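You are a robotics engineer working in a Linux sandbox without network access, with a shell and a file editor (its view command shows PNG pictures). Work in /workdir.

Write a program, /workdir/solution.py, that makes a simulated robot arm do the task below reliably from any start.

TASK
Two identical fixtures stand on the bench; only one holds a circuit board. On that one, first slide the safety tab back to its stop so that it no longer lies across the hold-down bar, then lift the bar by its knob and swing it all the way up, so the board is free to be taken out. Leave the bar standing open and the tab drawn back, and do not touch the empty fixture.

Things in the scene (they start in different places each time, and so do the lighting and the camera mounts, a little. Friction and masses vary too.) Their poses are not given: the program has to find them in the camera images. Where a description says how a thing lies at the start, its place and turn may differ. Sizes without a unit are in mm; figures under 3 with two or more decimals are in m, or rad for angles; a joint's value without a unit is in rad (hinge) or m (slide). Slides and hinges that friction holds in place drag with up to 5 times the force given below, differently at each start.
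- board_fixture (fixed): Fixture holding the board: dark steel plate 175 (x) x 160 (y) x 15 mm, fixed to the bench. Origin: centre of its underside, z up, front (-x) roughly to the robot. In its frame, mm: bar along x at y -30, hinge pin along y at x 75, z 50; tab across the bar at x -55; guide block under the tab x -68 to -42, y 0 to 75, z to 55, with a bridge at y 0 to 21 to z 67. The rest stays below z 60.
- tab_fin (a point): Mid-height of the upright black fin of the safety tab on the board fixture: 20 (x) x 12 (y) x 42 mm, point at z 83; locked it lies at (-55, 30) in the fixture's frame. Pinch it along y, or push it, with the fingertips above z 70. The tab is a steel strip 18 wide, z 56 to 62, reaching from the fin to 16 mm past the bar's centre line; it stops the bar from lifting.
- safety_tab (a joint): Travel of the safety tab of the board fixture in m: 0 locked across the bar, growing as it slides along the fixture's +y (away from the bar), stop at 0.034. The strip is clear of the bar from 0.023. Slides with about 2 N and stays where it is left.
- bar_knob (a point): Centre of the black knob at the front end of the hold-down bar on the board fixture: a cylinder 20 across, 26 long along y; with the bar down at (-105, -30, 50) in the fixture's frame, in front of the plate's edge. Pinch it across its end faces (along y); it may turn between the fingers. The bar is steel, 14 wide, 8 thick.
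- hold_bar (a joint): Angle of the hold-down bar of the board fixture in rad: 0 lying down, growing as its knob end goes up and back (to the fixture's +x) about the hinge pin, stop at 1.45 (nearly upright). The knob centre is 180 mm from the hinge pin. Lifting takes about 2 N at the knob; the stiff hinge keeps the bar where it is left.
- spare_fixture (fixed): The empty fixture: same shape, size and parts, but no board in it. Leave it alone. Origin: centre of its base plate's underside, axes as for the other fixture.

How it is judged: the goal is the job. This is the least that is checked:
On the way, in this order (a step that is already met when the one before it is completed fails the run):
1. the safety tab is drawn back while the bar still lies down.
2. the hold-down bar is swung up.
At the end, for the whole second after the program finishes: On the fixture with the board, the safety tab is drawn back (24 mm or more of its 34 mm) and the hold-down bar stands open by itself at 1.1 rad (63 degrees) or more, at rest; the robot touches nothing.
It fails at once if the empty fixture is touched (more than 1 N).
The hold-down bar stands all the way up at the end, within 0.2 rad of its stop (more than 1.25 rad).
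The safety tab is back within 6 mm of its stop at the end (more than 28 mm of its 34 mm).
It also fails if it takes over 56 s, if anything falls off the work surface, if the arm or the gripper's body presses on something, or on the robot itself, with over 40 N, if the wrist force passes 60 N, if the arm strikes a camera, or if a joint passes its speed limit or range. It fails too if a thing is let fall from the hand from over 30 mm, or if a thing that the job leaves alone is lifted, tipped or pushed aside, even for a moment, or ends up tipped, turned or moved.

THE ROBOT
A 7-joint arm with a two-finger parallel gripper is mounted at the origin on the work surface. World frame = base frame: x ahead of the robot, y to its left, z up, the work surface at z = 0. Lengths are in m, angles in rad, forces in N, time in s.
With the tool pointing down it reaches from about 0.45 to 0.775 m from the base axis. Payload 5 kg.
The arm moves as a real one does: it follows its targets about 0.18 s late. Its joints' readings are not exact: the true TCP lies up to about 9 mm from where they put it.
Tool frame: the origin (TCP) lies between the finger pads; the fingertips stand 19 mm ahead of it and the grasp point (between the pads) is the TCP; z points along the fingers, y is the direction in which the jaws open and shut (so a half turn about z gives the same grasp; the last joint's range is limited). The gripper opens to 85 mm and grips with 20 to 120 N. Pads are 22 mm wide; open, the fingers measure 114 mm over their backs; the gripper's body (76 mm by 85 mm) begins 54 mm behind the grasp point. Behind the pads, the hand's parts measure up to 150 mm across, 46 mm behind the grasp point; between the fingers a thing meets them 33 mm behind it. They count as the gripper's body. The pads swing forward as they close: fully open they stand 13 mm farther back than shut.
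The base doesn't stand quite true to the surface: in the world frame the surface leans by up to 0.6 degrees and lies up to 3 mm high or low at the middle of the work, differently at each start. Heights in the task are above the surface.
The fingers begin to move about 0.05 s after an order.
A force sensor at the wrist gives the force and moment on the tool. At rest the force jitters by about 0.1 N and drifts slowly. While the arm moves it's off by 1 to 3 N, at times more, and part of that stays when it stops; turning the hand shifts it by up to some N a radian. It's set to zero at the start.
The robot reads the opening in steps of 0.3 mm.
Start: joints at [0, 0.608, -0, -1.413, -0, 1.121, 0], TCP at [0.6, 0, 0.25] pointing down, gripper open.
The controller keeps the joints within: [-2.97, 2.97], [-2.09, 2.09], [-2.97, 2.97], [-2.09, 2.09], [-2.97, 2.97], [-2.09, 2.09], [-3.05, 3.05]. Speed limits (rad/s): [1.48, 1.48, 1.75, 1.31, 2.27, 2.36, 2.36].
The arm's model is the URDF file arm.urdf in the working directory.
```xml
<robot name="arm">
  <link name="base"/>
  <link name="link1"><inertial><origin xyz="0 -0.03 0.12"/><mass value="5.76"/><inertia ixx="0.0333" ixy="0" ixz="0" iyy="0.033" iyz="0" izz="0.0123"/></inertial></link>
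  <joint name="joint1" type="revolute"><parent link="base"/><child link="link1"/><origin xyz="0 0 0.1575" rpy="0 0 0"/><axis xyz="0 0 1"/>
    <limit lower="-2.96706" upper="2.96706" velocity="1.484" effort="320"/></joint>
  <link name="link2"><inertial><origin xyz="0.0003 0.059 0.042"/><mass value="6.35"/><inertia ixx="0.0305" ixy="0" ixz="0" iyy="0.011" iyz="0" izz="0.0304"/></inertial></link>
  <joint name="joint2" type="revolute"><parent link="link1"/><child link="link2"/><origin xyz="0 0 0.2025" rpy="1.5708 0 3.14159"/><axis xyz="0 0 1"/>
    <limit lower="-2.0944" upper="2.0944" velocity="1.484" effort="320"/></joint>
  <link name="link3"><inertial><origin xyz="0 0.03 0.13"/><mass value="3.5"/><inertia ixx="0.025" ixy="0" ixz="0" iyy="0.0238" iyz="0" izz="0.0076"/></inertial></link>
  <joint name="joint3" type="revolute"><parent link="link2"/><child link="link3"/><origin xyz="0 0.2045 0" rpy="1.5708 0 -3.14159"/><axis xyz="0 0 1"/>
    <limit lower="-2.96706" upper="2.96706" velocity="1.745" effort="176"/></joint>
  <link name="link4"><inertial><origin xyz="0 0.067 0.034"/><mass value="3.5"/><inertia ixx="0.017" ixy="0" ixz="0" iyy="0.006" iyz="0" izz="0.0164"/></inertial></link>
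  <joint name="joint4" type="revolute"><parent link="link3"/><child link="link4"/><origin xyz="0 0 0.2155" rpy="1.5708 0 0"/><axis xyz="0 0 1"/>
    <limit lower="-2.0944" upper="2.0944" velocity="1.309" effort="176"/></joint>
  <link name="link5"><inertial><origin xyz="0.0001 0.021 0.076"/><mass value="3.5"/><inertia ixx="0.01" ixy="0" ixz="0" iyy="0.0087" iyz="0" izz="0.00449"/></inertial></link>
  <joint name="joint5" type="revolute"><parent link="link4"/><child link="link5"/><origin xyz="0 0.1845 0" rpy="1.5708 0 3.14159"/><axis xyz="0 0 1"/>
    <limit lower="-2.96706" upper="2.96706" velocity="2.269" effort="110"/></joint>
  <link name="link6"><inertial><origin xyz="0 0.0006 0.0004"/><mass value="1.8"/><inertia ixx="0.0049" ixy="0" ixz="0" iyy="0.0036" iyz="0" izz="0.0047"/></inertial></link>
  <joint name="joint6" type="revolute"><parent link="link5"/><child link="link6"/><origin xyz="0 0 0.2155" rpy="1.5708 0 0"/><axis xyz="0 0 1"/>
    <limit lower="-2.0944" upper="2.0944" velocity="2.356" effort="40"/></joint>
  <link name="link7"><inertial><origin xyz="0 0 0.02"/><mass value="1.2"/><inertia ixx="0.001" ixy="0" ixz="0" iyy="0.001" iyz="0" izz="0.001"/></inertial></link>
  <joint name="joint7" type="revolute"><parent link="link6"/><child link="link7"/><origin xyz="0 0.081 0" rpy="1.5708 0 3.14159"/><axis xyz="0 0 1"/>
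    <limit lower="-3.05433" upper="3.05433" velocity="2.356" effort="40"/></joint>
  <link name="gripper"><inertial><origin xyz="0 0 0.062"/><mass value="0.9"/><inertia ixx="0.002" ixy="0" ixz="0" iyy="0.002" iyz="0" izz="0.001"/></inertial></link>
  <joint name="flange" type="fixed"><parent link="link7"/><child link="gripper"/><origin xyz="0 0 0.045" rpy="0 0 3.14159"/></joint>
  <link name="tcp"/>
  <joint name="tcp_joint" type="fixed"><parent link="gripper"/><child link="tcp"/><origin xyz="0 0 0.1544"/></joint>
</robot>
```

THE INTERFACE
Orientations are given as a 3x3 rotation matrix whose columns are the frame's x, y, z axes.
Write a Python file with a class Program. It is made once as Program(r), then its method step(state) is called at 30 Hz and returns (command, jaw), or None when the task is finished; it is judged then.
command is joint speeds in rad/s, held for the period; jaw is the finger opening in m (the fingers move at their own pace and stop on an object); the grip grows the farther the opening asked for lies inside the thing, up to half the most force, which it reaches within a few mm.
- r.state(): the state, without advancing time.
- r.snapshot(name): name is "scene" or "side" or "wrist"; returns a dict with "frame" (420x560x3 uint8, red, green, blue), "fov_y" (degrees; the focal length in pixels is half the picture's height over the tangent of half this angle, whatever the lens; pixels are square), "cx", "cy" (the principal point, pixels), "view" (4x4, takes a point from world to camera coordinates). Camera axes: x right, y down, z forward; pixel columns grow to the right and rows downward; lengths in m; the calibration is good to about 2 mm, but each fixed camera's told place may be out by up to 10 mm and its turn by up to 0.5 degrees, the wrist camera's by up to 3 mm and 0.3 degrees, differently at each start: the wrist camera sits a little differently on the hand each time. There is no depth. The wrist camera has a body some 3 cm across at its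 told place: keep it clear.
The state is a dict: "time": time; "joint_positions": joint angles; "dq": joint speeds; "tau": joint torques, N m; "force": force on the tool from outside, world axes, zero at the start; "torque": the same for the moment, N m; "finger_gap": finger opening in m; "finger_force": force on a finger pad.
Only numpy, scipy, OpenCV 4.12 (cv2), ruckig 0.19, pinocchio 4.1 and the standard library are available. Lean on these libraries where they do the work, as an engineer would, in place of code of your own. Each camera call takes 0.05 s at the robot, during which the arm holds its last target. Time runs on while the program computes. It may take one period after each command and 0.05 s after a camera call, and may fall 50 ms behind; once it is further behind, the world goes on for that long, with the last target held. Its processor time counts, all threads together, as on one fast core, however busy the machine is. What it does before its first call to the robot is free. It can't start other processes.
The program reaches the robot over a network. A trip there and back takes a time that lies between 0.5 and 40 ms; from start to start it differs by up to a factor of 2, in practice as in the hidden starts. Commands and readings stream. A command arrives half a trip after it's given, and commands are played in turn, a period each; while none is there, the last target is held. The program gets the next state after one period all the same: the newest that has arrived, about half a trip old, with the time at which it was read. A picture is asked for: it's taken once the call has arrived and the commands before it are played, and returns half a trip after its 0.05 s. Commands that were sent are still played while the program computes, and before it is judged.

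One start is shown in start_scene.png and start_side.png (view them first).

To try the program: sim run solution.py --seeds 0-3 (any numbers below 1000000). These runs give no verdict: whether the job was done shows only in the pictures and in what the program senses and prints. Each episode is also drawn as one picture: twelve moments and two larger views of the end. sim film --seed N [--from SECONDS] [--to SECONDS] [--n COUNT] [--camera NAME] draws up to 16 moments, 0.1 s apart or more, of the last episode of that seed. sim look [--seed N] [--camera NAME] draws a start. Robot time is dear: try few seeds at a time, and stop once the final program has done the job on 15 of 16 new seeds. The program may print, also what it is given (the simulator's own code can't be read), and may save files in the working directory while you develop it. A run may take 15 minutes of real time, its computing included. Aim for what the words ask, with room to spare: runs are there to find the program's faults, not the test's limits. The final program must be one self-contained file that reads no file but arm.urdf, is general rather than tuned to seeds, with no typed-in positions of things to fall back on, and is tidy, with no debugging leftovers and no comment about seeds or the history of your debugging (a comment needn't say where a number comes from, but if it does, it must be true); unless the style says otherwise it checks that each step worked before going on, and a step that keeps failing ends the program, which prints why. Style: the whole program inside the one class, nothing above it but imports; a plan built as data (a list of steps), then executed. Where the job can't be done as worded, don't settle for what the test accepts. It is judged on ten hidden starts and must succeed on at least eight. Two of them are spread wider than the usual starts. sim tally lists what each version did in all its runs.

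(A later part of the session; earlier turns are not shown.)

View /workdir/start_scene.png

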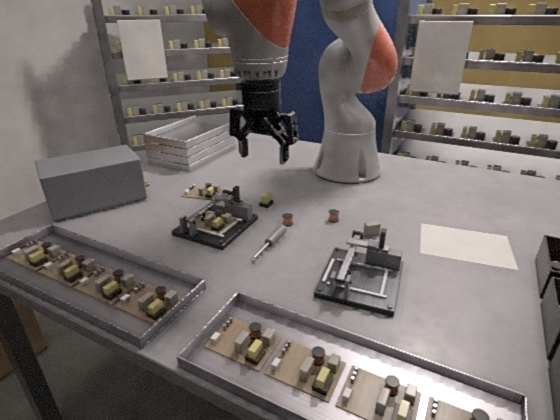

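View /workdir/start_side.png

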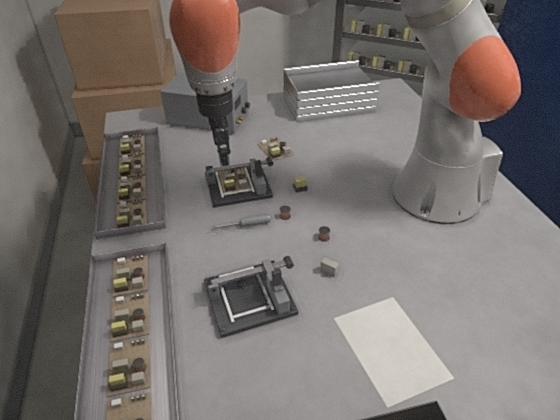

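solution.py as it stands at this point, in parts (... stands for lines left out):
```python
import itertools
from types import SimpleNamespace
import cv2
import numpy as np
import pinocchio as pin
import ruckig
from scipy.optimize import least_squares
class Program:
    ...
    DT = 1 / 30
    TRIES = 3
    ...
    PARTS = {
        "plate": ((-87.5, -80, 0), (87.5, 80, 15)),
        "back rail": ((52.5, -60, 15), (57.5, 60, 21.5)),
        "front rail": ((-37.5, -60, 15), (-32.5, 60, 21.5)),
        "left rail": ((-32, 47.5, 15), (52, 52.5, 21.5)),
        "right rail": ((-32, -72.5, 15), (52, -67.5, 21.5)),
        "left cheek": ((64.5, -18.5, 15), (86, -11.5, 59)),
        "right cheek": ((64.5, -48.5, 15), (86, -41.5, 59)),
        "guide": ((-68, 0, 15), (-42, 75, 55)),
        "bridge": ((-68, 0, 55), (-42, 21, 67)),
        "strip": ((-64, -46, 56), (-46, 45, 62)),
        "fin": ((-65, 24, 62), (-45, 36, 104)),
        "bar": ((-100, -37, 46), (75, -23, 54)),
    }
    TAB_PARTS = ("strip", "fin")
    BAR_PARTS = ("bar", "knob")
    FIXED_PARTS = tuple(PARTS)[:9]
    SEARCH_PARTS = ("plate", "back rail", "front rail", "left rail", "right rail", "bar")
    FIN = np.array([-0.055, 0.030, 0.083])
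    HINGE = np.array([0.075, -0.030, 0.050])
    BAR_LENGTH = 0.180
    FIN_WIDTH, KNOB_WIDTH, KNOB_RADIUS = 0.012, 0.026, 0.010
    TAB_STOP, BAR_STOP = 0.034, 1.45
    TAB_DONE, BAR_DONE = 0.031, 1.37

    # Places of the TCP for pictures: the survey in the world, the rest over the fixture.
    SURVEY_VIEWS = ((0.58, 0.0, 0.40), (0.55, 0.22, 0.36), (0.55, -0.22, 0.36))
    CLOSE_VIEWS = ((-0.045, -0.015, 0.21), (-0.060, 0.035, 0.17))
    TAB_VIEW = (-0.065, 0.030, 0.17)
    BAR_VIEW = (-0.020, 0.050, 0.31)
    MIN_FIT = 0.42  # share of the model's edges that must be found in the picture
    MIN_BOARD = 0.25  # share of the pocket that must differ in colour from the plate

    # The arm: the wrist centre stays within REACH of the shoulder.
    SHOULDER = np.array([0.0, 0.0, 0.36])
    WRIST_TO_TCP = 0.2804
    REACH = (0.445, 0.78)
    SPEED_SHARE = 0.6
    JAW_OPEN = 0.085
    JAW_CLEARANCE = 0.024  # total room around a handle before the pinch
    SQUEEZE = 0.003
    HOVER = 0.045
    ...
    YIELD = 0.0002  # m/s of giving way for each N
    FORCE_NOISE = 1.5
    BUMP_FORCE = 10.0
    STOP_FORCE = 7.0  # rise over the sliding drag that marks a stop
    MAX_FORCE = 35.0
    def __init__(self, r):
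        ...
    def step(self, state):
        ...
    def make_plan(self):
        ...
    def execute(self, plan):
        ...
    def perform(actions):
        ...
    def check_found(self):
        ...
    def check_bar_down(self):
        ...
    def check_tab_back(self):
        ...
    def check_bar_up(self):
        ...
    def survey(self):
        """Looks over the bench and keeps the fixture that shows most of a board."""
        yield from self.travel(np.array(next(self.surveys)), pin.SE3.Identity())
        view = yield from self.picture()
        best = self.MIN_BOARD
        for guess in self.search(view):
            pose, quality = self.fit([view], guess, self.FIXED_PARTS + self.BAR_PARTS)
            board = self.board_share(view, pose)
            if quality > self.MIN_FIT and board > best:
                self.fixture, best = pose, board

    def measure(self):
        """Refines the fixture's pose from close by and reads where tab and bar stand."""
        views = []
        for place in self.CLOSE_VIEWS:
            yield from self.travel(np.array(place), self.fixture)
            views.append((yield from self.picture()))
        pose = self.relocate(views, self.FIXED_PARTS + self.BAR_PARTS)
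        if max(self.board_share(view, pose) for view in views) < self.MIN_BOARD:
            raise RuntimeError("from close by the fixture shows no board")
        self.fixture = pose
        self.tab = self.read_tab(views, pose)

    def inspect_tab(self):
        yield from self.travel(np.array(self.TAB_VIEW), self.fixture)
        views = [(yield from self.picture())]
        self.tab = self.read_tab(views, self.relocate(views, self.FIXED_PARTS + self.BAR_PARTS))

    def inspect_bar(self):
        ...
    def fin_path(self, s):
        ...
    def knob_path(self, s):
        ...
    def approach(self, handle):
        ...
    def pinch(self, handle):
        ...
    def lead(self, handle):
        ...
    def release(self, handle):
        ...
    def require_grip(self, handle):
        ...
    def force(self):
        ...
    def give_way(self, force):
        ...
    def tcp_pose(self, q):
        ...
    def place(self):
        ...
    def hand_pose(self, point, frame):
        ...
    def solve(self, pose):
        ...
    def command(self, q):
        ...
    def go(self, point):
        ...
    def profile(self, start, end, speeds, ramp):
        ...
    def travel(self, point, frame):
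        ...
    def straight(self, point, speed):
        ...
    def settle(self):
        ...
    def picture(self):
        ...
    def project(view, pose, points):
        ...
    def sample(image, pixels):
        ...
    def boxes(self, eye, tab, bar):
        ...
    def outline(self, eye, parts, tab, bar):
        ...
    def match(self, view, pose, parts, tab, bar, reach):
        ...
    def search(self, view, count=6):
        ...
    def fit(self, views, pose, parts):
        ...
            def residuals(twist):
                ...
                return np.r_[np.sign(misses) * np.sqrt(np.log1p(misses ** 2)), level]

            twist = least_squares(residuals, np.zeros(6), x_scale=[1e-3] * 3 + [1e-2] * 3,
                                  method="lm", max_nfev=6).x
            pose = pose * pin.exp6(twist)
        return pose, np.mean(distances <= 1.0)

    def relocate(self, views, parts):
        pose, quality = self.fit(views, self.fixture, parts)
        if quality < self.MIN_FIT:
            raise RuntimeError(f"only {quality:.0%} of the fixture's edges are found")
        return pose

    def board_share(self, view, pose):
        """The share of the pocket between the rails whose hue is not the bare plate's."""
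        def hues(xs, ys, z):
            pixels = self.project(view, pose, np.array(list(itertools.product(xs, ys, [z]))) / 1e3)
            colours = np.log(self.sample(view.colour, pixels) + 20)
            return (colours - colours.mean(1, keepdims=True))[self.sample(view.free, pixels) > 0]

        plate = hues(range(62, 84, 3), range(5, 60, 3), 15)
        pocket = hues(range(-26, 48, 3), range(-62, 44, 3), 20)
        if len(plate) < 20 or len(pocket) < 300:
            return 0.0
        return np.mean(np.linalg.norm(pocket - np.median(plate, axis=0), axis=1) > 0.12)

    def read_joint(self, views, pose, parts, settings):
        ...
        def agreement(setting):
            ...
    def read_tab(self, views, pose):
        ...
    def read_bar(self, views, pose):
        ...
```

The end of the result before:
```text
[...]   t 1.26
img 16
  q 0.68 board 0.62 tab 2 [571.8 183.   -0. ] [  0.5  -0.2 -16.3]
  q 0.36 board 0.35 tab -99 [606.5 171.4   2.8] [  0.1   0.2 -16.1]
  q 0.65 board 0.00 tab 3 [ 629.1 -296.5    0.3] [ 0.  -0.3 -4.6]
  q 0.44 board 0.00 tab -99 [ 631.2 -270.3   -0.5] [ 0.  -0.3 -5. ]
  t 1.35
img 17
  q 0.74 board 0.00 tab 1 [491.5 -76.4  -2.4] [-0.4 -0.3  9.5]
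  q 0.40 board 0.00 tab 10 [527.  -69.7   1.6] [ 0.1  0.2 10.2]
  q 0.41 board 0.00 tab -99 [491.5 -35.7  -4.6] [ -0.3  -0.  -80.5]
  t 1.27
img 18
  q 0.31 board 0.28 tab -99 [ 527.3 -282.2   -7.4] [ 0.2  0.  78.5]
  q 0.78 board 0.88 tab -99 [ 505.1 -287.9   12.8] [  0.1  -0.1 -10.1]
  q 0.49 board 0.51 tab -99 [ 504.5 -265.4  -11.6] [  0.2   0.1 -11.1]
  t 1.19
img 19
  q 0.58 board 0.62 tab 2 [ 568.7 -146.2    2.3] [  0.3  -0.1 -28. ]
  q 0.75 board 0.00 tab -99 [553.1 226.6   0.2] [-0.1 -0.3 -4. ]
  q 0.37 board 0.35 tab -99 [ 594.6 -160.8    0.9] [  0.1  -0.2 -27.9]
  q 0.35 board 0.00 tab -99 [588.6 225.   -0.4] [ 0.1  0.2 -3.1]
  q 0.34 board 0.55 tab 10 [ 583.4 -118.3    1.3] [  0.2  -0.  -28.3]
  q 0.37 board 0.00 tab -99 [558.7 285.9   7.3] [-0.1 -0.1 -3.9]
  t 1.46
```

```bash
cd /workdir; python3 - <<'EOF'
s=open('solution.py').read()
a=s.index('        best = self.MIN_BOARD\n'); b=s.index('    def measure(self)')
s=s[:a]+'''        parts = self.FIXED_PARTS + self.BAR_PARTS
        fits = [self.fit([view], guess, parts) for guess in self.search(view)]
        fits = [fit for fit in fits if self.board_share(view, fit[0]) > self.MIN_BOARD]
        if not fits:
            raise RuntimeError("no fixture with a board in sight")
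        self.fixture = self.locate([view], max(fits, key=lambda fit: fit[1])[0], parts)

'''+s[b:]
s=s.replace('keeps the fixture that shows most of a board','keeps the best fitting fixture that shows a board')
a=s.index('    def relocate('); b=s.index('    def board_share')
s=s[:a]+'''    def locate(self, views, guess, parts):
        """A fit that is also tried a rail's width to each side, where it might have stuck."""
        pose, quality = self.fit(views, guess, parts)
        if quality < self.SURE_FIT:
            hops = [pin.SE3(np.eye(3), sign * 0.006 * axis) for axis in np.eye(3)[:2] for sign in (-1, 1)]
            fits = [(pose, quality)] + [self.fit(views, pose * hop, parts) for hop in hops]
            pose, quality = max(fits, key=lambda fit: fit[1])
        if quality < self.MIN_FIT:
            raise RuntimeError(f"only {quality:.0%} of the fixture's edges are found")
        return pose

'''+s[b:]
s=s.replace('self.relocate(views, ','self.locate(views, self.fixture, ')
s=s.replace("    MIN_FIT = 0.42  # share of the model's edges that must be found in the picture\n","    MIN_FIT, SURE_FIT = 0.5, 0.7  # shares of the model's edges found in the picture\n")
s=s.replace('''        self.tab = self.read_tab(views, self.locate(views, self.fixture, self.FIXED_PARTS + self.BAR_PARTS))''','''        pose = self.locate(views, self.fixture, self.FIXED_PARTS + self.BAR_PARTS)
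        self.tab = self.read_tab(views, pose)''')
open('solution.py','w').write(s)
w=open('dev/wrap.txt').read()
w=w.replace("def fit(s,v,p,parts):\n        o=Base.fit(s,v,p,parts)\n        if o[1]>.3: print(","def locate(s,v,p,parts):\n        r=Base.locate(s,v,p,parts); o=(r,np.mean(np.concatenate([s.match(a,r,parts,s.tab,s.bar,2)[3] for a in v])<=1))\n        print(").replace("o[0]))\n        return o","o[0]))\n        return r")
open('dev/wrap.txt','w').write(w)
EOF
cat solution.py dev/wrap.txt > dev/dbg.py; sim run dev/dbg.py --seeds 0-1
```

```text
seed 0: ran (33.26 s, 0.88 s of it while the program computed)
  peaks (forces smoothed over 0.04 s; joint_speed as a share of its limit): {'wrist_N': 22.18, 'joint_speed': 0.58}
  printed:
       fit survey q 0.71 [510.3 217.4   2.8] [-0.1  0.1 -7.4] board 0.55
    1.1 s: done: find the fixture with the board
       fit measure q 0.81 [509.9 217.6   6.9] [ 1.  -0.7 -7.9] board 0.62
       read ('strip', 'fin') [0. 0.]
    4.2 s: done: measure the fixture
       fit inspect_tab q 0.78 [509.7 217.5   6.6] [ 0.8 -0.5 -7.9] board 0.61
       read ('strip', 'fin') [0.035 0.   ]
    15.6 s: done: draw the safety tab back
       fit inspect_bar q 0.81 [510.  219.1   7.6] [ 0.7 -0.2 -8.2] board 0.81
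       read ('bar', 'knob') [0.035 1.45 ]
       read ('strip', 'fin') [0.033 1.45 ]
    31.7 s: done: swing the bar up
    Finished: tab back 33.0 mm, bar up 1.45 rad
    dev/data/r_1799213619761.pkl
seed 1: ran (31.76 s, 1.06 s of it while the program computed)
  peaks (forces smoothed over 0.04 s; joint_speed as a share of its limit): {'wrist_N': 18.87, 'joint_speed': 0.58}
  printed:
       fit survey q 0.71 [ 5.742e+02 -2.875e+02  1.000e-01] [ 0.2 -0.2 12.8] board 0.62
    1.1 s: done: find the fixture with the board
       fit measure q 0.78 [ 572.8 -291.2    2.2] [-0.2 -0.1 12.9] board 0.63
       read ('strip', 'fin') [0.004 0.   ]
    4.7 s: done: measure the fixture
       fit inspect_tab q 0.73 [ 572.8 -291.3    2.2] [-0.3 -0.1 12.9] board 0.62
       read ('strip', 'fin') [0.035 0.   ]
    14.7 s: done: draw the safety tab back
       fit inspect_bar q 0.77 [ 573.5 -290.2    3.3] [-0.2 -0.2 12.7] board 0.81
       read ('bar', 'knob') [0.035  1.4625]
       read ('strip', 'fin') [0.034  1.4625]
    30.2 s: done: swing the bar up
    Finished: tab back 34.0 mm, bar up 1.46 rad
    dev/data/r_1799213617929.pkl
seed 0 drawn, picture: /workdir/pics/film_4_0.png
seed 1 drawn, picture: /workdir/pics/film_4_1.png
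2 run
```

View /workdir/pics/film_4_0.png

```bash
cd /workdir; cat > dev/log.py <<'EOF'
import pickle,sys,numpy as np
np.set_printoptions(precision=1,suppress=True,floatmode='fixed')
L=pickle.load(open(sys.argv[1],'rb')); k=int(sys.argv[2]) if len(sys.argv)>2 else 4
for r in L['rows'][::k]:
    if r['act'].split()[0] in('pinch','lead','release'):
        print('%5.2f %-12s'%(r['t'],r['act']),'f',r['f'],'cmd',r['cmd']*1e3,'lag',(r['cmd']-r['pos'])*1e3,'jaw %.1f gap %.1f ff %.0f'%(r['jaw']*1e3,r['gap']*1e3,r['ff']))
EOF
python3 dev/log.py dev/data/r_1799213619761.pkl 4
```

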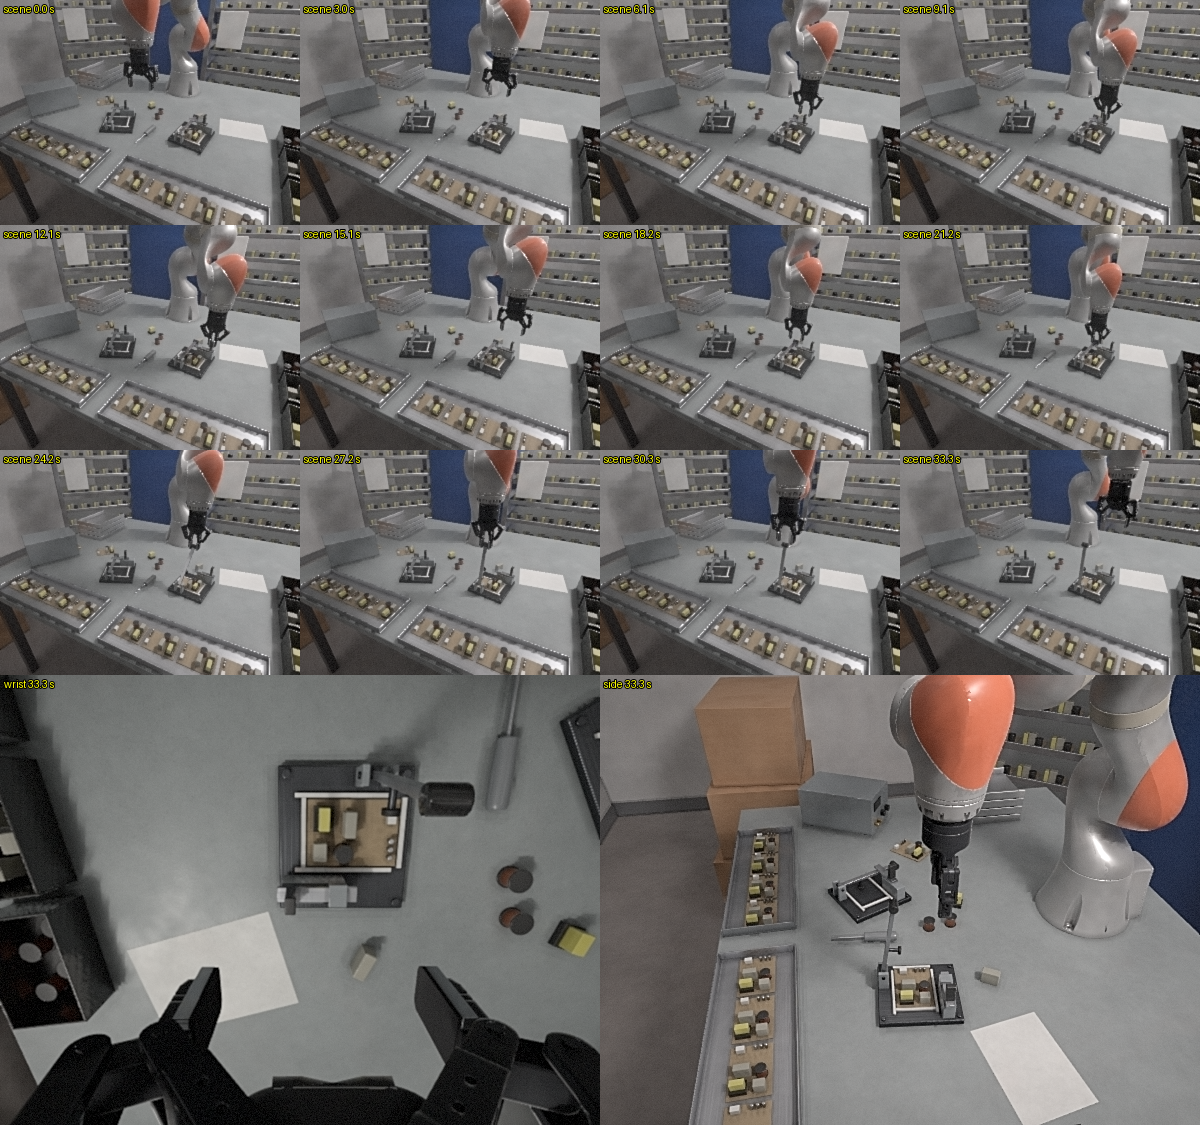

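```text
 6.92 pinch fin    f [-0.3 -0.1  0.2] cmd [-55.0  30.0  99.0] lag [ 0.0  0.1 -0.0] jaw 30.7 gap 34.8 ff 0
 7.05 pinch fin    f [-0.1 -0.1  0.3] cmd [-55.0  30.0  99.0] lag [0.0 0.0 0.0] jaw 25.3 gap 29.6 ff 0
 7.18 pinch fin    f [-0.3  0.1  0.2] cmd [-55.0  30.0  99.0] lag [0.0 0.0 0.0] jaw 20.9 gap 24.1 ff 0
 7.32 pinch fin    f [-0.2 -0.0  0.1] cmd [-55.0  30.0  99.0] lag [-0.0  0.0  0.0] jaw 19.3 gap 20.4 ff 0
 7.45 pinch fin    f [-0.0 -0.0  0.3] cmd [-55.0  30.0  99.0] lag [0.0 0.0 0.0] jaw 17.7 gap 18.9 ff 0
 7.58 pinch fin    f [-0.0  0.0  0.2] cmd [-55.0  30.0  99.0] lag [0.0 0.0 0.0] jaw 16.1 gap 17.4 ff 0
 7.72 pinch fin    f [-0.6  4.8 -0.3] cmd [-55.0  30.1  99.0] lag [-0.0 -0.1 -0.1] jaw 14.9 gap 15.9 ff 2
 7.85 pinch fin    f [-0.8  6.7 -0.8] cmd [-55.0  30.5  99.0] lag [ 0.0 -0.0 -0.0] jaw 14.9 gap 14.9 ff 3
 7.98 pinch fin    f [-0.7  4.2 -0.2] cmd [-55.0  30.8  99.0] lag [ 0.0  0.2 -0.0] jaw 14.9 gap 14.9 ff 2
 8.12 pinch fin    f [-0.9  3.9  0.6] cmd [-55.0  31.0  99.0] lag [ 0.0  0.1 -0.0] jaw 13.3 gap 14.6 ff 2
 8.25 pinch fin    f [-1.0  6.0  0.2] cmd [-55.0  31.3  99.0] lag [ 0.0  0.0 -0.1] jaw 13.3 gap 13.4 ff 3
 8.38 pinch fin    f [-1.0  4.0  0.6] cmd [-55.0  31.6  99.0] lag [ 0.0  0.2 -0.1] jaw 13.3 gap 13.4 ff 2
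 8.52 pinch fin    f [-1.2  3.9  0.9] cmd [-55.0  31.7  99.0] lag [ 0.0  0.1 -0.0] jaw 11.7 gap 13.1 ff 2
 8.65 pinch fin    f [-1.1  5.1  1.1] cmd [-55.0  32.0  99.0] lag [ 0.0 -0.1 -0.1] jaw 11.7 gap 11.9 ff 7
 8.78 pinch fin    f [-0.9  3.0  2.3] cmd [-55.0  32.2  99.0] lag [ 0.0  0.1 -0.1] jaw 10.9 gap 11.9 ff 7
 8.92 pinch fin    f [-1.7  0.2  6.7] cmd [-55.0  32.3  99.1] lag [ 0.0  0.1 -0.0] jaw 9.3 gap 11.3 ff 38
 9.05 pinch fin    f [-1.6 -0.7  6.7] cmd [-55.0  32.3  99.3] lag [-0.0  0.0  0.1] jaw 9.0 gap 11.0 ff 59
 9.18 lead fin     f [-0.9 -0.2  2.7] cmd [-55.0  32.5  99.3] lag [0.0 0.2 0.1] jaw 9.0 gap 11.0 ff 58
 9.32 lead fin     f [-0.1 -1.1 -0.1] cmd [-55.0  33.7  99.3] lag [0.0 1.4 0.1] jaw 9.0 gap 11.0 ff 58
 9.45 lead fin     f [ 0.7 -8.9  3.1] cmd [-55.0  35.9  99.3] lag [0.0 3.4 0.1] jaw 9.0 gap 11.0 ff 59
 9.58 lead fin     f [  0.6 -10.3   3.4] cmd [-55.0  38.6  99.4] lag [0.1 4.8 0.2] jaw 9.0 gap 11.0 ff 59
 9.72 lead fin     f [  0.4 -10.6   1.3] cmd [-55.0  41.3  99.4] lag [0.1 5.1 0.2] jaw 9.0 gap 11.0 ff 59
 9.85 lead fin     f [  1.0 -10.3   0.6] cmd [-55.0  43.9  99.4] lag [0.1 5.3 0.2] jaw 9.0 gap 11.0 ff 59
 9.98 lead fin     f [  0.3 -10.2  -0.6] cmd [-55.0  46.6  99.4] lag [0.1 5.3 0.2] jaw 9.0 gap 11.0 ff 59
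10.12 lead fin     f [  1.2 -10.1  -1.2] cmd [-55.0  49.3  99.4] lag [0.1 5.3 0.2] jaw 9.0 gap 11.0 ff 59
10.25 lead fin     f [  0.1 -10.2  -1.2] cmd [-55.0  51.9  99.4] lag [0.1 5.3 0.2] jaw 9.0 gap 11.0 ff 59
10.38 lead fin     f [  0.3 -10.3  -1.9] cmd [-55.0  54.6  99.4] lag [0.2 5.3 0.3] jaw 9.0 gap 11.0 ff 58
10.52 lead fin     f [  0.4 -10.2  -2.1] cmd [-55.0  56.8  99.4] lag [0.2 4.9 0.2] jaw 9.0 gap 11.0 ff 58
10.65 lead fin     f [  0.6 -10.4  -1.8] cmd [-55.0  58.5  99.4] lag [0.2 4.2 0.3] jaw 9.0 gap 11.0 ff 58
10.78 lead fin     f [ -0.3 -10.6  -1.9] cmd [-55.0  59.7  99.4] lag [0.2 3.4 0.3] jaw 9.0 gap 11.0 ff 58
10.92 lead fin     f [  0.3 -10.2  -2.1] cmd [-55.0  60.7  99.4] lag [0.2 2.8 0.2] jaw 9.0 gap 11.0 ff 58
11.05 lead fin     f [  0.2 -10.0  -2.1] cmd [-55.0  61.4  99.4] lag [0.2 2.3 0.3] jaw 9.0 gap 11.0 ff 58
11.18 lead fin     f [ -0.5 -10.2  -2.1] cmd [-55.0  62.1  99.3] lag [0.2 2.1 0.3] jaw 9.0 gap 11.0 ff 58
11.32 lead fin     f [ -0.8 -10.6  -1.6] cmd [-55.0  62.8  99.3] lag [0.2 2.1 0.3] jaw 9.0 gap 11.0 ff 58
11.45 lead fin     f [ -0.7 -10.3  -1.6] cmd [-55.0  63.4  99.3] lag [0.2 2.0 0.3] jaw 9.0 gap 11.0 ff 58
11.58 lead fin     f [ -0.7 -10.2  -1.4] cmd [-55.0  64.1  99.3] lag [0.3 2.0 0.3] jaw 9.0 gap 11.0 ff 58
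11.72 lead fin     f [ -0.6 -10.4  -1.2] cmd [-55.0  64.8  99.3] lag [0.2 2.0 0.3] jaw 9.0 gap 11.0 ff 58
11.85 lead fin     f [ -0.7 -10.4  -1.2] cmd [-55.0  65.4  99.3] lag [0.2 2.0 0.3] jaw 9.0 gap 11.0 ff 58
11.98 lead fin     f [ -0.2 -10.2  -1.4] cmd [-55.0  66.1  99.3] lag [0.3 2.0 0.3] jaw 9.0 gap 11.0 ff 58
12.12 lead fin     f [ -0.3 -10.2  -1.5] cmd [-55.0  66.8  99.3] lag [0.3 2.0 0.3] jaw 9.0 gap 11.0 ff 58
12.25 lead fin     f [-0.6 -9.9 -1.5] cmd [-55.0  67.4  99.3] lag [0.3 2.0 0.3] jaw 9.0 gap 11.0 ff 58
12.38 lead fin     f [-1.0 -9.9 -1.4] cmd [-55.0  68.1  99.3] lag [0.3 2.1 0.3] jaw 9.0 gap 11.0 ff 58
12.52 lead fin     f [ -0.5 -10.9  -1.4] cmd [-55.0  68.8  99.3] lag [0.2 2.0 0.3] jaw 9.0 gap 11.0 ff 58
12.65 release fin  f [ -0.3 -17.6   2.8] cmd [-55.0  69.2  99.3] lag [0.3 2.2 0.3] jaw 9.0 gap 11.0 ff 59
12.78 release fin  f [ -0.4 -22.0   5.3] cmd [-55.0  68.7  99.4] lag [0.2 1.5 0.4] jaw 9.0 gap 11.0 ff 59
12.92 release fin  f [  0.1 -20.3   2.5] cmd [-55.0  68.1  99.5] lag [0.2 1.1 0.4] jaw 9.0 gap 11.0 ff 59
13.05 release fin  f [  0.8 -15.9  -2.1] cmd [-55.0  67.7  99.5] lag [0.2 0.7 0.4] jaw 9.0 gap 11.0 ff 58
13.18 release fin  f [  0.8 -11.5  -5.0] cmd [-55.0  67.4  99.4] lag [0.2 0.6 0.3] jaw 9.0 gap 11.0 ff 58
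13.32 release fin  f [ 0.8 -8.7 -5.7] cmd [-55.0  67.2  99.3] lag [0.2 0.5 0.2] jaw 9.0 gap 11.0 ff 58
13.45 release fin  f [-0.1 -6.5 -4.2] cmd [-55.0  67.0  99.2] lag [0.2 0.4 0.2] jaw 9.0 gap 11.0 ff 59
13.58 release fin  f [-0.5 -5.2 -2.3] cmd [-55.0  66.9  99.2] lag [0.2 0.4 0.1] jaw 9.0 gap 11.0 ff 59
13.72 release fin  f [-1.0 -4.4 -1.3] cmd [-55.0  66.9  99.2] lag [0.2 0.4 0.1] jaw 36.0 gap 11.0 ff 59
13.85 release fin  f [ 0.1 -0.2  0.3] cmd [-55.0  66.9  99.2] lag [ 0.0 -0.0  0.0] jaw 36.0 gap 29.3 ff 0
13.98 release fin  f [ 0.1 -0.2  0.3] cmd [-55.0  66.9 101.2] lag [0.0 0.0 2.1] jaw 36.0 gap 36.0 ff 0
14.12 release fin  f [ 0.2 -0.3 -0.1] cmd [-55.0  66.9 109.8] lag [0.1 0.1 9.8] jaw 36.0 gap 36.0 ff 0
14.25 release fin  f [ 0.2 -0.3 -0.5] cmd [-55.0  66.9 120.5] lag [ 0.1  0.1 15.4] jaw 36.0 gap 36.0 ff 0
14.38 release fin  f [ 0.3 -1.0  0.0] cmd [-55.0  66.9 131.2] lag [ 0.0  0.0 17.1] jaw 36.0 gap 36.0 ff 0
14.52 release fin  f [0.1 0.4 0.5] cmd [-55.0  66.9 140.8] lag [-0.0  0.0 16.5] jaw 36.0 gap 36.0 ff 0
14.65 release fin  f [-0.1 -0.5  0.5] cmd [-55.0  66.9 144.1] lag [-0.0 -0.0  9.7] jaw 36.0 gap 36.0 ff 0
18.90 pinch knob   f [0.0 0.0 0.0] cmd [-105.0  -30.0   54.0] lag [ 0.0  0.0 -0.1] jaw 48.7 gap 50.0 ff 0
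19.03 pinch knob   f [-0.0 -0.1  0.1] cmd [-105.0  -30.0   54.0] lag [ 0.0  0.0 -0.0] jaw 43.3 gap 47.6 ff 0
19.17 pinch knob   f [0.2 0.1 0.1] cmd [-105.0  -30.0   54.0] lag [0.0 0.0 0.0] jaw 38.0 gap 42.1 ff 0
19.30 pinch knob   f [-0.1 -0.1  0.2] cmd [-105.0  -30.0   54.0] lag [0.0 0.0 0.0] jaw 34.5 gap 36.9 ff 0
19.43 pinch knob   f [0.0 0.1 0.3] cmd [-105.0  -30.0   54.0] lag [0.0 0.0 0.0] jaw 32.9 gap 34.2 ff 0
19.57 pinch knob   f [ 0.1 -0.2  0.4] cmd [-105.0  -30.0   54.0] lag [0.0 0.0 0.0] jaw 31.3 gap 32.6 ff 0
19.70 pinch knob   f [ 0.1  0.0 -0.1] cmd [-105.0  -30.0   54.0] lag [0.0 0.0 0.0] jaw 29.7 gap 31.1 ff 0
19.83 pinch knob   f [0.1 0.1 0.2] cmd [-105.0  -30.0   54.0] lag [-0.0  0.0 -0.0] jaw 28.1 gap 29.3 ff 0
19.97 pinch knob   f [-1.5  5.4  2.2] cmd [-105.0  -29.9   54.0] lag [-0.0 -0.1 -0.0] jaw 27.3 gap 27.8 ff 3
20.10 pinch knob   f [-1.8  5.8  2.2] cmd [-105.0  -29.5   54.0] lag [ 0.0  0.1 -0.0] jaw 27.3 gap 27.4 ff 3
20.23 pinch knob   f [-1.1  3.5  2.2] cmd [-105.0  -29.2   54.0] lag [-0.0  0.1 -0.1] jaw 26.9 gap 27.4 ff 2
20.37 pinch knob   f [-1.9  4.8  3.9] cmd [-105.0  -29.1   54.1] lag [ 0.0  0.0 -0.0] jaw 25.7 gap 26.5 ff 2
20.50 pinch knob   f [-1.6  5.1  4.0] cmd [-105.0  -28.7   54.2] lag [-0.0  0.1  0.0] jaw 25.7 gap 25.9 ff 8
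20.63 pinch knob   f [-0.7  2.7  2.4] cmd [-105.0  -28.5   54.2] lag [-0.0  0.1  0.0] jaw 24.5 gap 25.9 ff 8
20.77 pinch knob   f [-1.0  0.7  6.1] cmd [-105.0  -28.5   54.3] lag [0.0 0.1 0.1] jaw 23.0 gap 25.3 ff 50
20.90 pinch knob   f [-0.3  0.1  3.7] cmd [-105.0  -28.5   54.4] lag [0.0 0.0 0.1] jaw 23.0 gap 25.0 ff 59
21.03 lead knob    f [-0.0  0.2  0.4] cmd [-105.0  -28.5   54.8] lag [0.0 0.1 0.5] jaw 23.0 gap 25.0 ff 59
21.17 lead knob    f [ 1.3  0.7 -6.2] cmd [-105.0  -28.5   56.3] lag [0.1 0.1 1.8] jaw 23.0 gap 25.0 ff 59
21.30 lead knob    f [ 1.7  1.3 -7.3] cmd [-105.0  -28.5   58.8] lag [0.0 0.1 3.4] jaw 23.0 gap 25.0 ff 59
21.43 lead knob    f [ 2.8  1.3 -8.9] cmd [-104.8  -28.5   62.4] lag [0.2 0.1 5.2] jaw 23.0 gap 25.0 ff 59
21.57 lead knob    f [  3.8   2.3 -11.4] cmd [-104.5  -28.5   67.1] lag [0.4 0.1 7.0] jaw 23.0 gap 25.0 ff 59
21.70 lead knob    f [  3.0   1.8 -11.0] cmd [-103.9  -28.5   72.8] lag [0.8 0.1 8.7] jaw 23.0 gap 25.0 ff 59
21.83 lead knob    f [  3.4   3.0 -10.6] cmd [-103.0  -28.5   79.5] lag [ 1.3  0.1 10.5] jaw 23.0 gap 25.0 ff 59
21.97 lead knob    f [  1.4   3.4 -10.9] cmd [-101.7  -28.4   87.2] lag [ 2.0  0.0 12.1] jaw 23.0 gap 25.0 ff 59
22.10 lead knob    f [  1.4   3.0 -10.4] cmd [-100.0  -28.4   95.0] lag [ 2.7  0.1 12.9] jaw 23.0 gap 25.0 ff 59
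22.23 lead knob    f [  0.2   3.6 -10.4] cmd [-98.0 -28.3 102.8] lag [ 3.3  0.0 13.0] jaw 23.0 gap 25.0 ff 59
22.37 lead knob    f [  0.1   5.2 -11.0] cmd [-95.6 -28.2 110.5] lag [ 3.9  0.1 13.0] jaw 23.0 gap 25.0 ff 59
22.50 lead knob    f [ -0.4   4.1 -10.6] cmd [-92.9 -28.2 118.0] lag [ 4.5  0.1 12.8] jaw 23.0 gap 25.0 ff 59
22.63 lead knob    f [ -1.1   3.5 -10.8] cmd [-89.9 -28.1 125.4] lag [ 5.1  0.1 12.6] jaw 23.0 gap 25.0 ff 59
22.77 lead knob    f [ -1.1   4.0 -10.3] cmd [-86.5 -28.0 132.7] lag [ 5.6  0.1 12.4] jaw 23.0 gap 25.0 ff 59
22.90 lead knob    f [ -1.6   4.7 -10.7] cmd [-82.8 -27.9 139.8] lag [ 6.2  0.1 12.2] jaw 23.0 gap 25.0 ff 59
23.03 lead knob    f [ -2.8   4.0 -10.4] cmd [-78.8 -27.9 146.8] lag [ 6.8  0.1 11.9] jaw 23.0 gap 25.0 ff 59
23.17 lead knob    f [ -3.5   4.3 -10.6] cmd [-74.6 -27.8 153.5] lag [ 7.3  0.1 11.7] jaw 23.0 gap 25.0 ff 59
23.30 lead knob    f [-3.5  3.8 -9.6] cmd [-70.0 -27.7 160.1] lag [ 7.9  0.1 11.4] jaw 23.0 gap 25.0 ff 59
23.43 lead knob    f [-4.1  3.8 -9.1] cmd [-65.1 -27.7 166.5] lag [ 8.4  0.1 11.1] jaw 23.0 gap 25.0 ff 59
23.57 lead knob    f [-4.2  3.4 -9.4] cmd [-60.0 -27.6 172.6] lag [ 9.0  0.2 10.7] jaw 23.0 gap 25.0 ff 59
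23.70 lead knob    f [-6.9  3.1 -8.3] cmd [-54.6 -27.5 178.5] lag [ 9.5  0.2 10.4] jaw 23.0 gap 25.0 ff 59
23.83 lead knob    f [-5.8  3.2 -7.9] cmd [-49.0 -27.5 184.2] lag [10.0  0.2 10.0] jaw 23.0 gap 25.0 ff 59
23.97 lead knob    f [-7.4  2.4 -7.2] cmd [-43.1 -27.5 189.6] lag [10.4  0.2  9.6] jaw 23.0 gap 25.0 ff 60
24.10 lead knob    f [-8.8  2.8 -5.9] cmd [-36.9 -27.4 194.8] lag [10.9  0.2  9.2] jaw 23.0 gap 25.0 ff 60
24.23 lead knob    f [-8.9  2.5 -4.7] cmd [-30.6 -27.4 199.6] lag [11.3  0.2  8.7] jaw 23.0 gap 25.0 ff 60
24.37 lead knob    f [-11.0   2.0  -3.0] cmd [-24.0 -27.4 204.2] lag [11.7  0.1  8.3] jaw 23.0 gap 25.0 ff 60
24.50 lead knob    f [-11.6   1.1  -2.2] cmd [-17.3 -27.4 208.6] lag [12.1  0.1  7.8] jaw 23.0 gap 25.0 ff 60
24.63 lead knob    f [-11.6   1.9  -1.5] cmd [-10.4 -27.4 212.6] lag [12.4  0.1  7.3] jaw 23.0 gap 25.0 ff 60
24.77 lead knob    f [-12.1   1.0  -1.4] cmd [ -3.3 -27.4 216.4] lag [12.7  0.0  6.8] jaw 23.0 gap 25.0 ff 60
24.90 lead knob    f [-11.5   1.5  -1.1] cmd [  4.0 -27.4 219.8] lag [12.9  0.0  6.3] jaw 23.0 gap 25.0 ff 60
25.03 lead knob    f [-10.8   1.2  -1.3] cmd [ 11.4 -27.4 222.8] lag [13.2  0.0  5.7] jaw 23.0 gap 25.0 ff 60
25.17 lead knob    f [-11.1   0.8   0.3] cmd [ 18.9 -27.4 225.6] lag [13.4  0.0  5.1] jaw 23.0 gap 25.0 ff 60
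25.30 lead knob    f [-11.3   0.5   1.2] cmd [ 26.4 -27.4 227.9] lag [13.4 -0.0  4.5] jaw 23.0 gap 25.0 ff 60
25.43 lead knob    f [-11.2   1.0   1.0] cmd [ 32.3 -27.4 229.6] lag [11.9  0.0  3.5] jaw 23.0 gap 25.0 ff 60
25.57 lead knob    f [-10.0   0.5   0.1] cmd [ 36.9 -27.4 230.7] lag [ 9.7 -0.0  2.6] jaw 23.0 gap 25.0 ff 60
25.70 lead knob    f [-10.6   0.5   0.5] cmd [ 40.4 -27.4 231.5] lag [7.7 0.0 1.9] jaw 23.0 gap 25.0 ff 60
25.83 lead knob    f [-10.0   0.7   0.1] cmd [ 43.1 -27.4 232.0] lag [6.2 0.1 1.5] jaw 23.0 gap 25.0 ff 60
25.97 lead knob    f [-10.2   0.8   0.2] cmd [ 45.1 -27.4 232.4] lag [5.0 0.0 1.1] jaw 23.0 gap 25.0 ff 60
26.10 lead knob    f [-10.1   0.7   0.5] cmd [ 46.6 -27.4 232.6] lag [4.0 0.0 0.9] jaw 23.0 gap 25.0 ff 60
26.23 lead knob    f [-10.3   0.5  -0.2] cmd [ 47.8 -27.4 232.8] lag [3.3 0.0 0.7] jaw 23.0 gap 25.0 ff 60
26.37 lead knob    f [-10.3   0.2  -0.0] cmd [ 48.7 -27.4 232.9] lag [2.7 0.0 0.6] jaw 23.0 gap 25.0 ff 60
26.50 lead knob    f [-10.3   0.6   0.4] cmd [ 49.4 -27.4 233.1] lag [2.3 0.1 0.5] jaw 23.0 gap 25.0 ff 60
26.63 lead knob    f [-10.6   0.7   0.1] cmd [ 50.0 -27.4 233.2] lag [2.2 0.0 0.5] jaw 23.0 gap 25.0 ff 60
26.77 lead knob    f [-10.4   0.3   0.1] cmd [ 50.7 -27.4 233.3] lag [2.1 0.0 0.5] jaw 23.0 gap 25.0 ff 60
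26.90 lead knob    f [-10.7   0.2   0.3] cmd [ 51.4 -27.4 233.4] lag [2.1 0.0 0.5] jaw 23.0 gap 25.0 ff 60
27.03 lead knob    f [-10.4   0.4   0.8] cmd [ 52.0 -27.4 233.4] lag [2.1 0.0 0.5] jaw 23.0 gap 25.0 ff 60
27.17 lead knob    f [-10.4   0.5   0.3] cmd [ 52.7 -27.4 233.5] lag [2.1 0.0 0.5] jaw 23.0 gap 25.0 ff 60
27.30 lead knob    f [-10.0   0.6   0.1] cmd [ 53.3 -27.4 233.6] lag [2.1 0.0 0.5] jaw 23.0 gap 25.0 ff 60
27.43 lead knob    f [-10.1   0.6   0.6] cmd [ 54.0 -27.4 233.7] lag [2.1 0.0 0.4] jaw 23.0 gap 25.0 ff 60
27.57 lead knob    f [-10.3   0.7   0.8] cmd [ 54.7 -27.4 233.8] lag [2.1 0.1 0.5] jaw 23.0 gap 25.0 ff 60
27.70 lead knob    f [-10.4   0.6   0.5] cmd [ 55.3 -27.4 233.9] lag [2.1 0.0 0.5] jaw 23.0 gap 25.0 ff 60
27.83 lead knob    f [-10.7   0.7   0.5] cmd [ 56.0 -27.4 234.0] lag [2.1 0.0 0.4] jaw 23.0 gap 25.0 ff 60
27.97 lead knob    f [-10.6   0.3   0.4] cmd [ 56.7 -27.4 234.0] lag [2.1 0.1 0.5] jaw 23.0 gap 25.0 ff 60
28.10 lead knob    f [-10.2   0.5   0.8] cmd [ 57.3 -27.4 234.1] lag [2.1 0.1 0.4] jaw 23.0 gap 25.0 ff 60
28.23 lead knob    f [-10.6   0.5   0.4] cmd [ 58.0 -27.4 234.2] lag [2.1 0.1 0.4] jaw 23.0 gap 25.0 ff 60
28.37 lead knob    f [-13.7   0.5   1.8] cmd [ 58.6 -27.4 234.3] lag [2.2 0.0 0.5] jaw 23.0 gap 25.0 ff 60
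28.50 release knob f [-19.4   0.0   3.5] cmd [ 58.8 -27.4 234.4] lag [2.0 0.0 0.5] jaw 23.0 gap 25.0 ff 60
28.63 release knob f [-22.0   0.2   3.8] cmd [ 58.2 -27.4 234.4] lag [1.4 0.1 0.6] jaw 23.0 gap 25.0 ff 60
28.77 release knob f [-18.3   0.8   0.2] cmd [ 57.7 -27.4 234.4] lag [ 0.9 -0.1  0.5] jaw 23.0 gap 25.0 ff 60
28.90 release knob f [-12.9   1.5  -3.5] cmd [ 57.4 -27.4 234.4] lag [ 0.7 -0.0  0.6] jaw 23.0 gap 25.0 ff 59
29.03 release knob f [-8.8  1.9 -5.6] cmd [ 57.1 -27.4 234.3] lag [0.6 0.0 0.5] jaw 23.0 gap 25.0 ff 59
29.17 release knob f [-6.4  1.7 -5.8] cmd [ 57.0 -27.4 234.2] lag [0.6 0.0 0.3] jaw 23.0 gap 25.0 ff 59
29.30 release knob f [-5.1  1.7 -4.7] cmd [ 56.9 -27.4 234.1] lag [0.5 0.0 0.2] jaw 23.0 gap 25.0 ff 59
29.43 release knob f [-4.5  1.4 -3.0] cmd [ 56.8 -27.4 234.1] lag [0.5 0.0 0.2] jaw 23.0 gap 25.0 ff 60
29.57 release knob f [-0.7 -0.5  0.9] cmd [ 56.8 -27.4 234.1] lag [ 0.4 -0.0  0.2] jaw 50.0 gap 28.4 ff 0
29.70 release knob f [ 0.0 -0.0 -0.1] cmd [ 56.8 -27.4 234.1] lag [ 0.0 -0.0  0.1] jaw 50.0 gap 48.2 ff 0
29.83 release knob f [-0.1  0.1 -0.3] cmd [ 56.8 -27.4 237.7] lag [0.0 0.0 3.6] jaw 50.0 gap 50.0 ff 0
29.97 release knob f [ 0.2  0.6 -0.7] cmd [ 56.8 -27.4 247.4] lag [ 0.0  0.0 11.7] jaw 50.0 gap 50.0 ff 0
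30.10 release knob f [-0.5 -0.5  0.5] cmd [ 56.8 -27.4 258.1] lag [ 0.0  0.1 16.1] jaw 50.0 gap 50.0 ff 0
30.23 release knob f [ 0.1  0.0 -0.6] cmd [ 56.8 -27.4 268.7] lag [ 0.0 -0.0 17.3] jaw 50.0 gap 50.0 ff 0
30.37 release knob f [ 0.2  0.1 -0.5] cmd [ 56.8 -27.4 277.1] lag [-0.0  0.0 15.4] jaw 50.0 gap 50.0 ff 0
30.50 release knob f [0.1 0.3 0.5] cmd [ 56.8 -27.4 279.1] lag [-0.1  0.0  7.6] jaw 50.0 gap 50.0 ff 0
```

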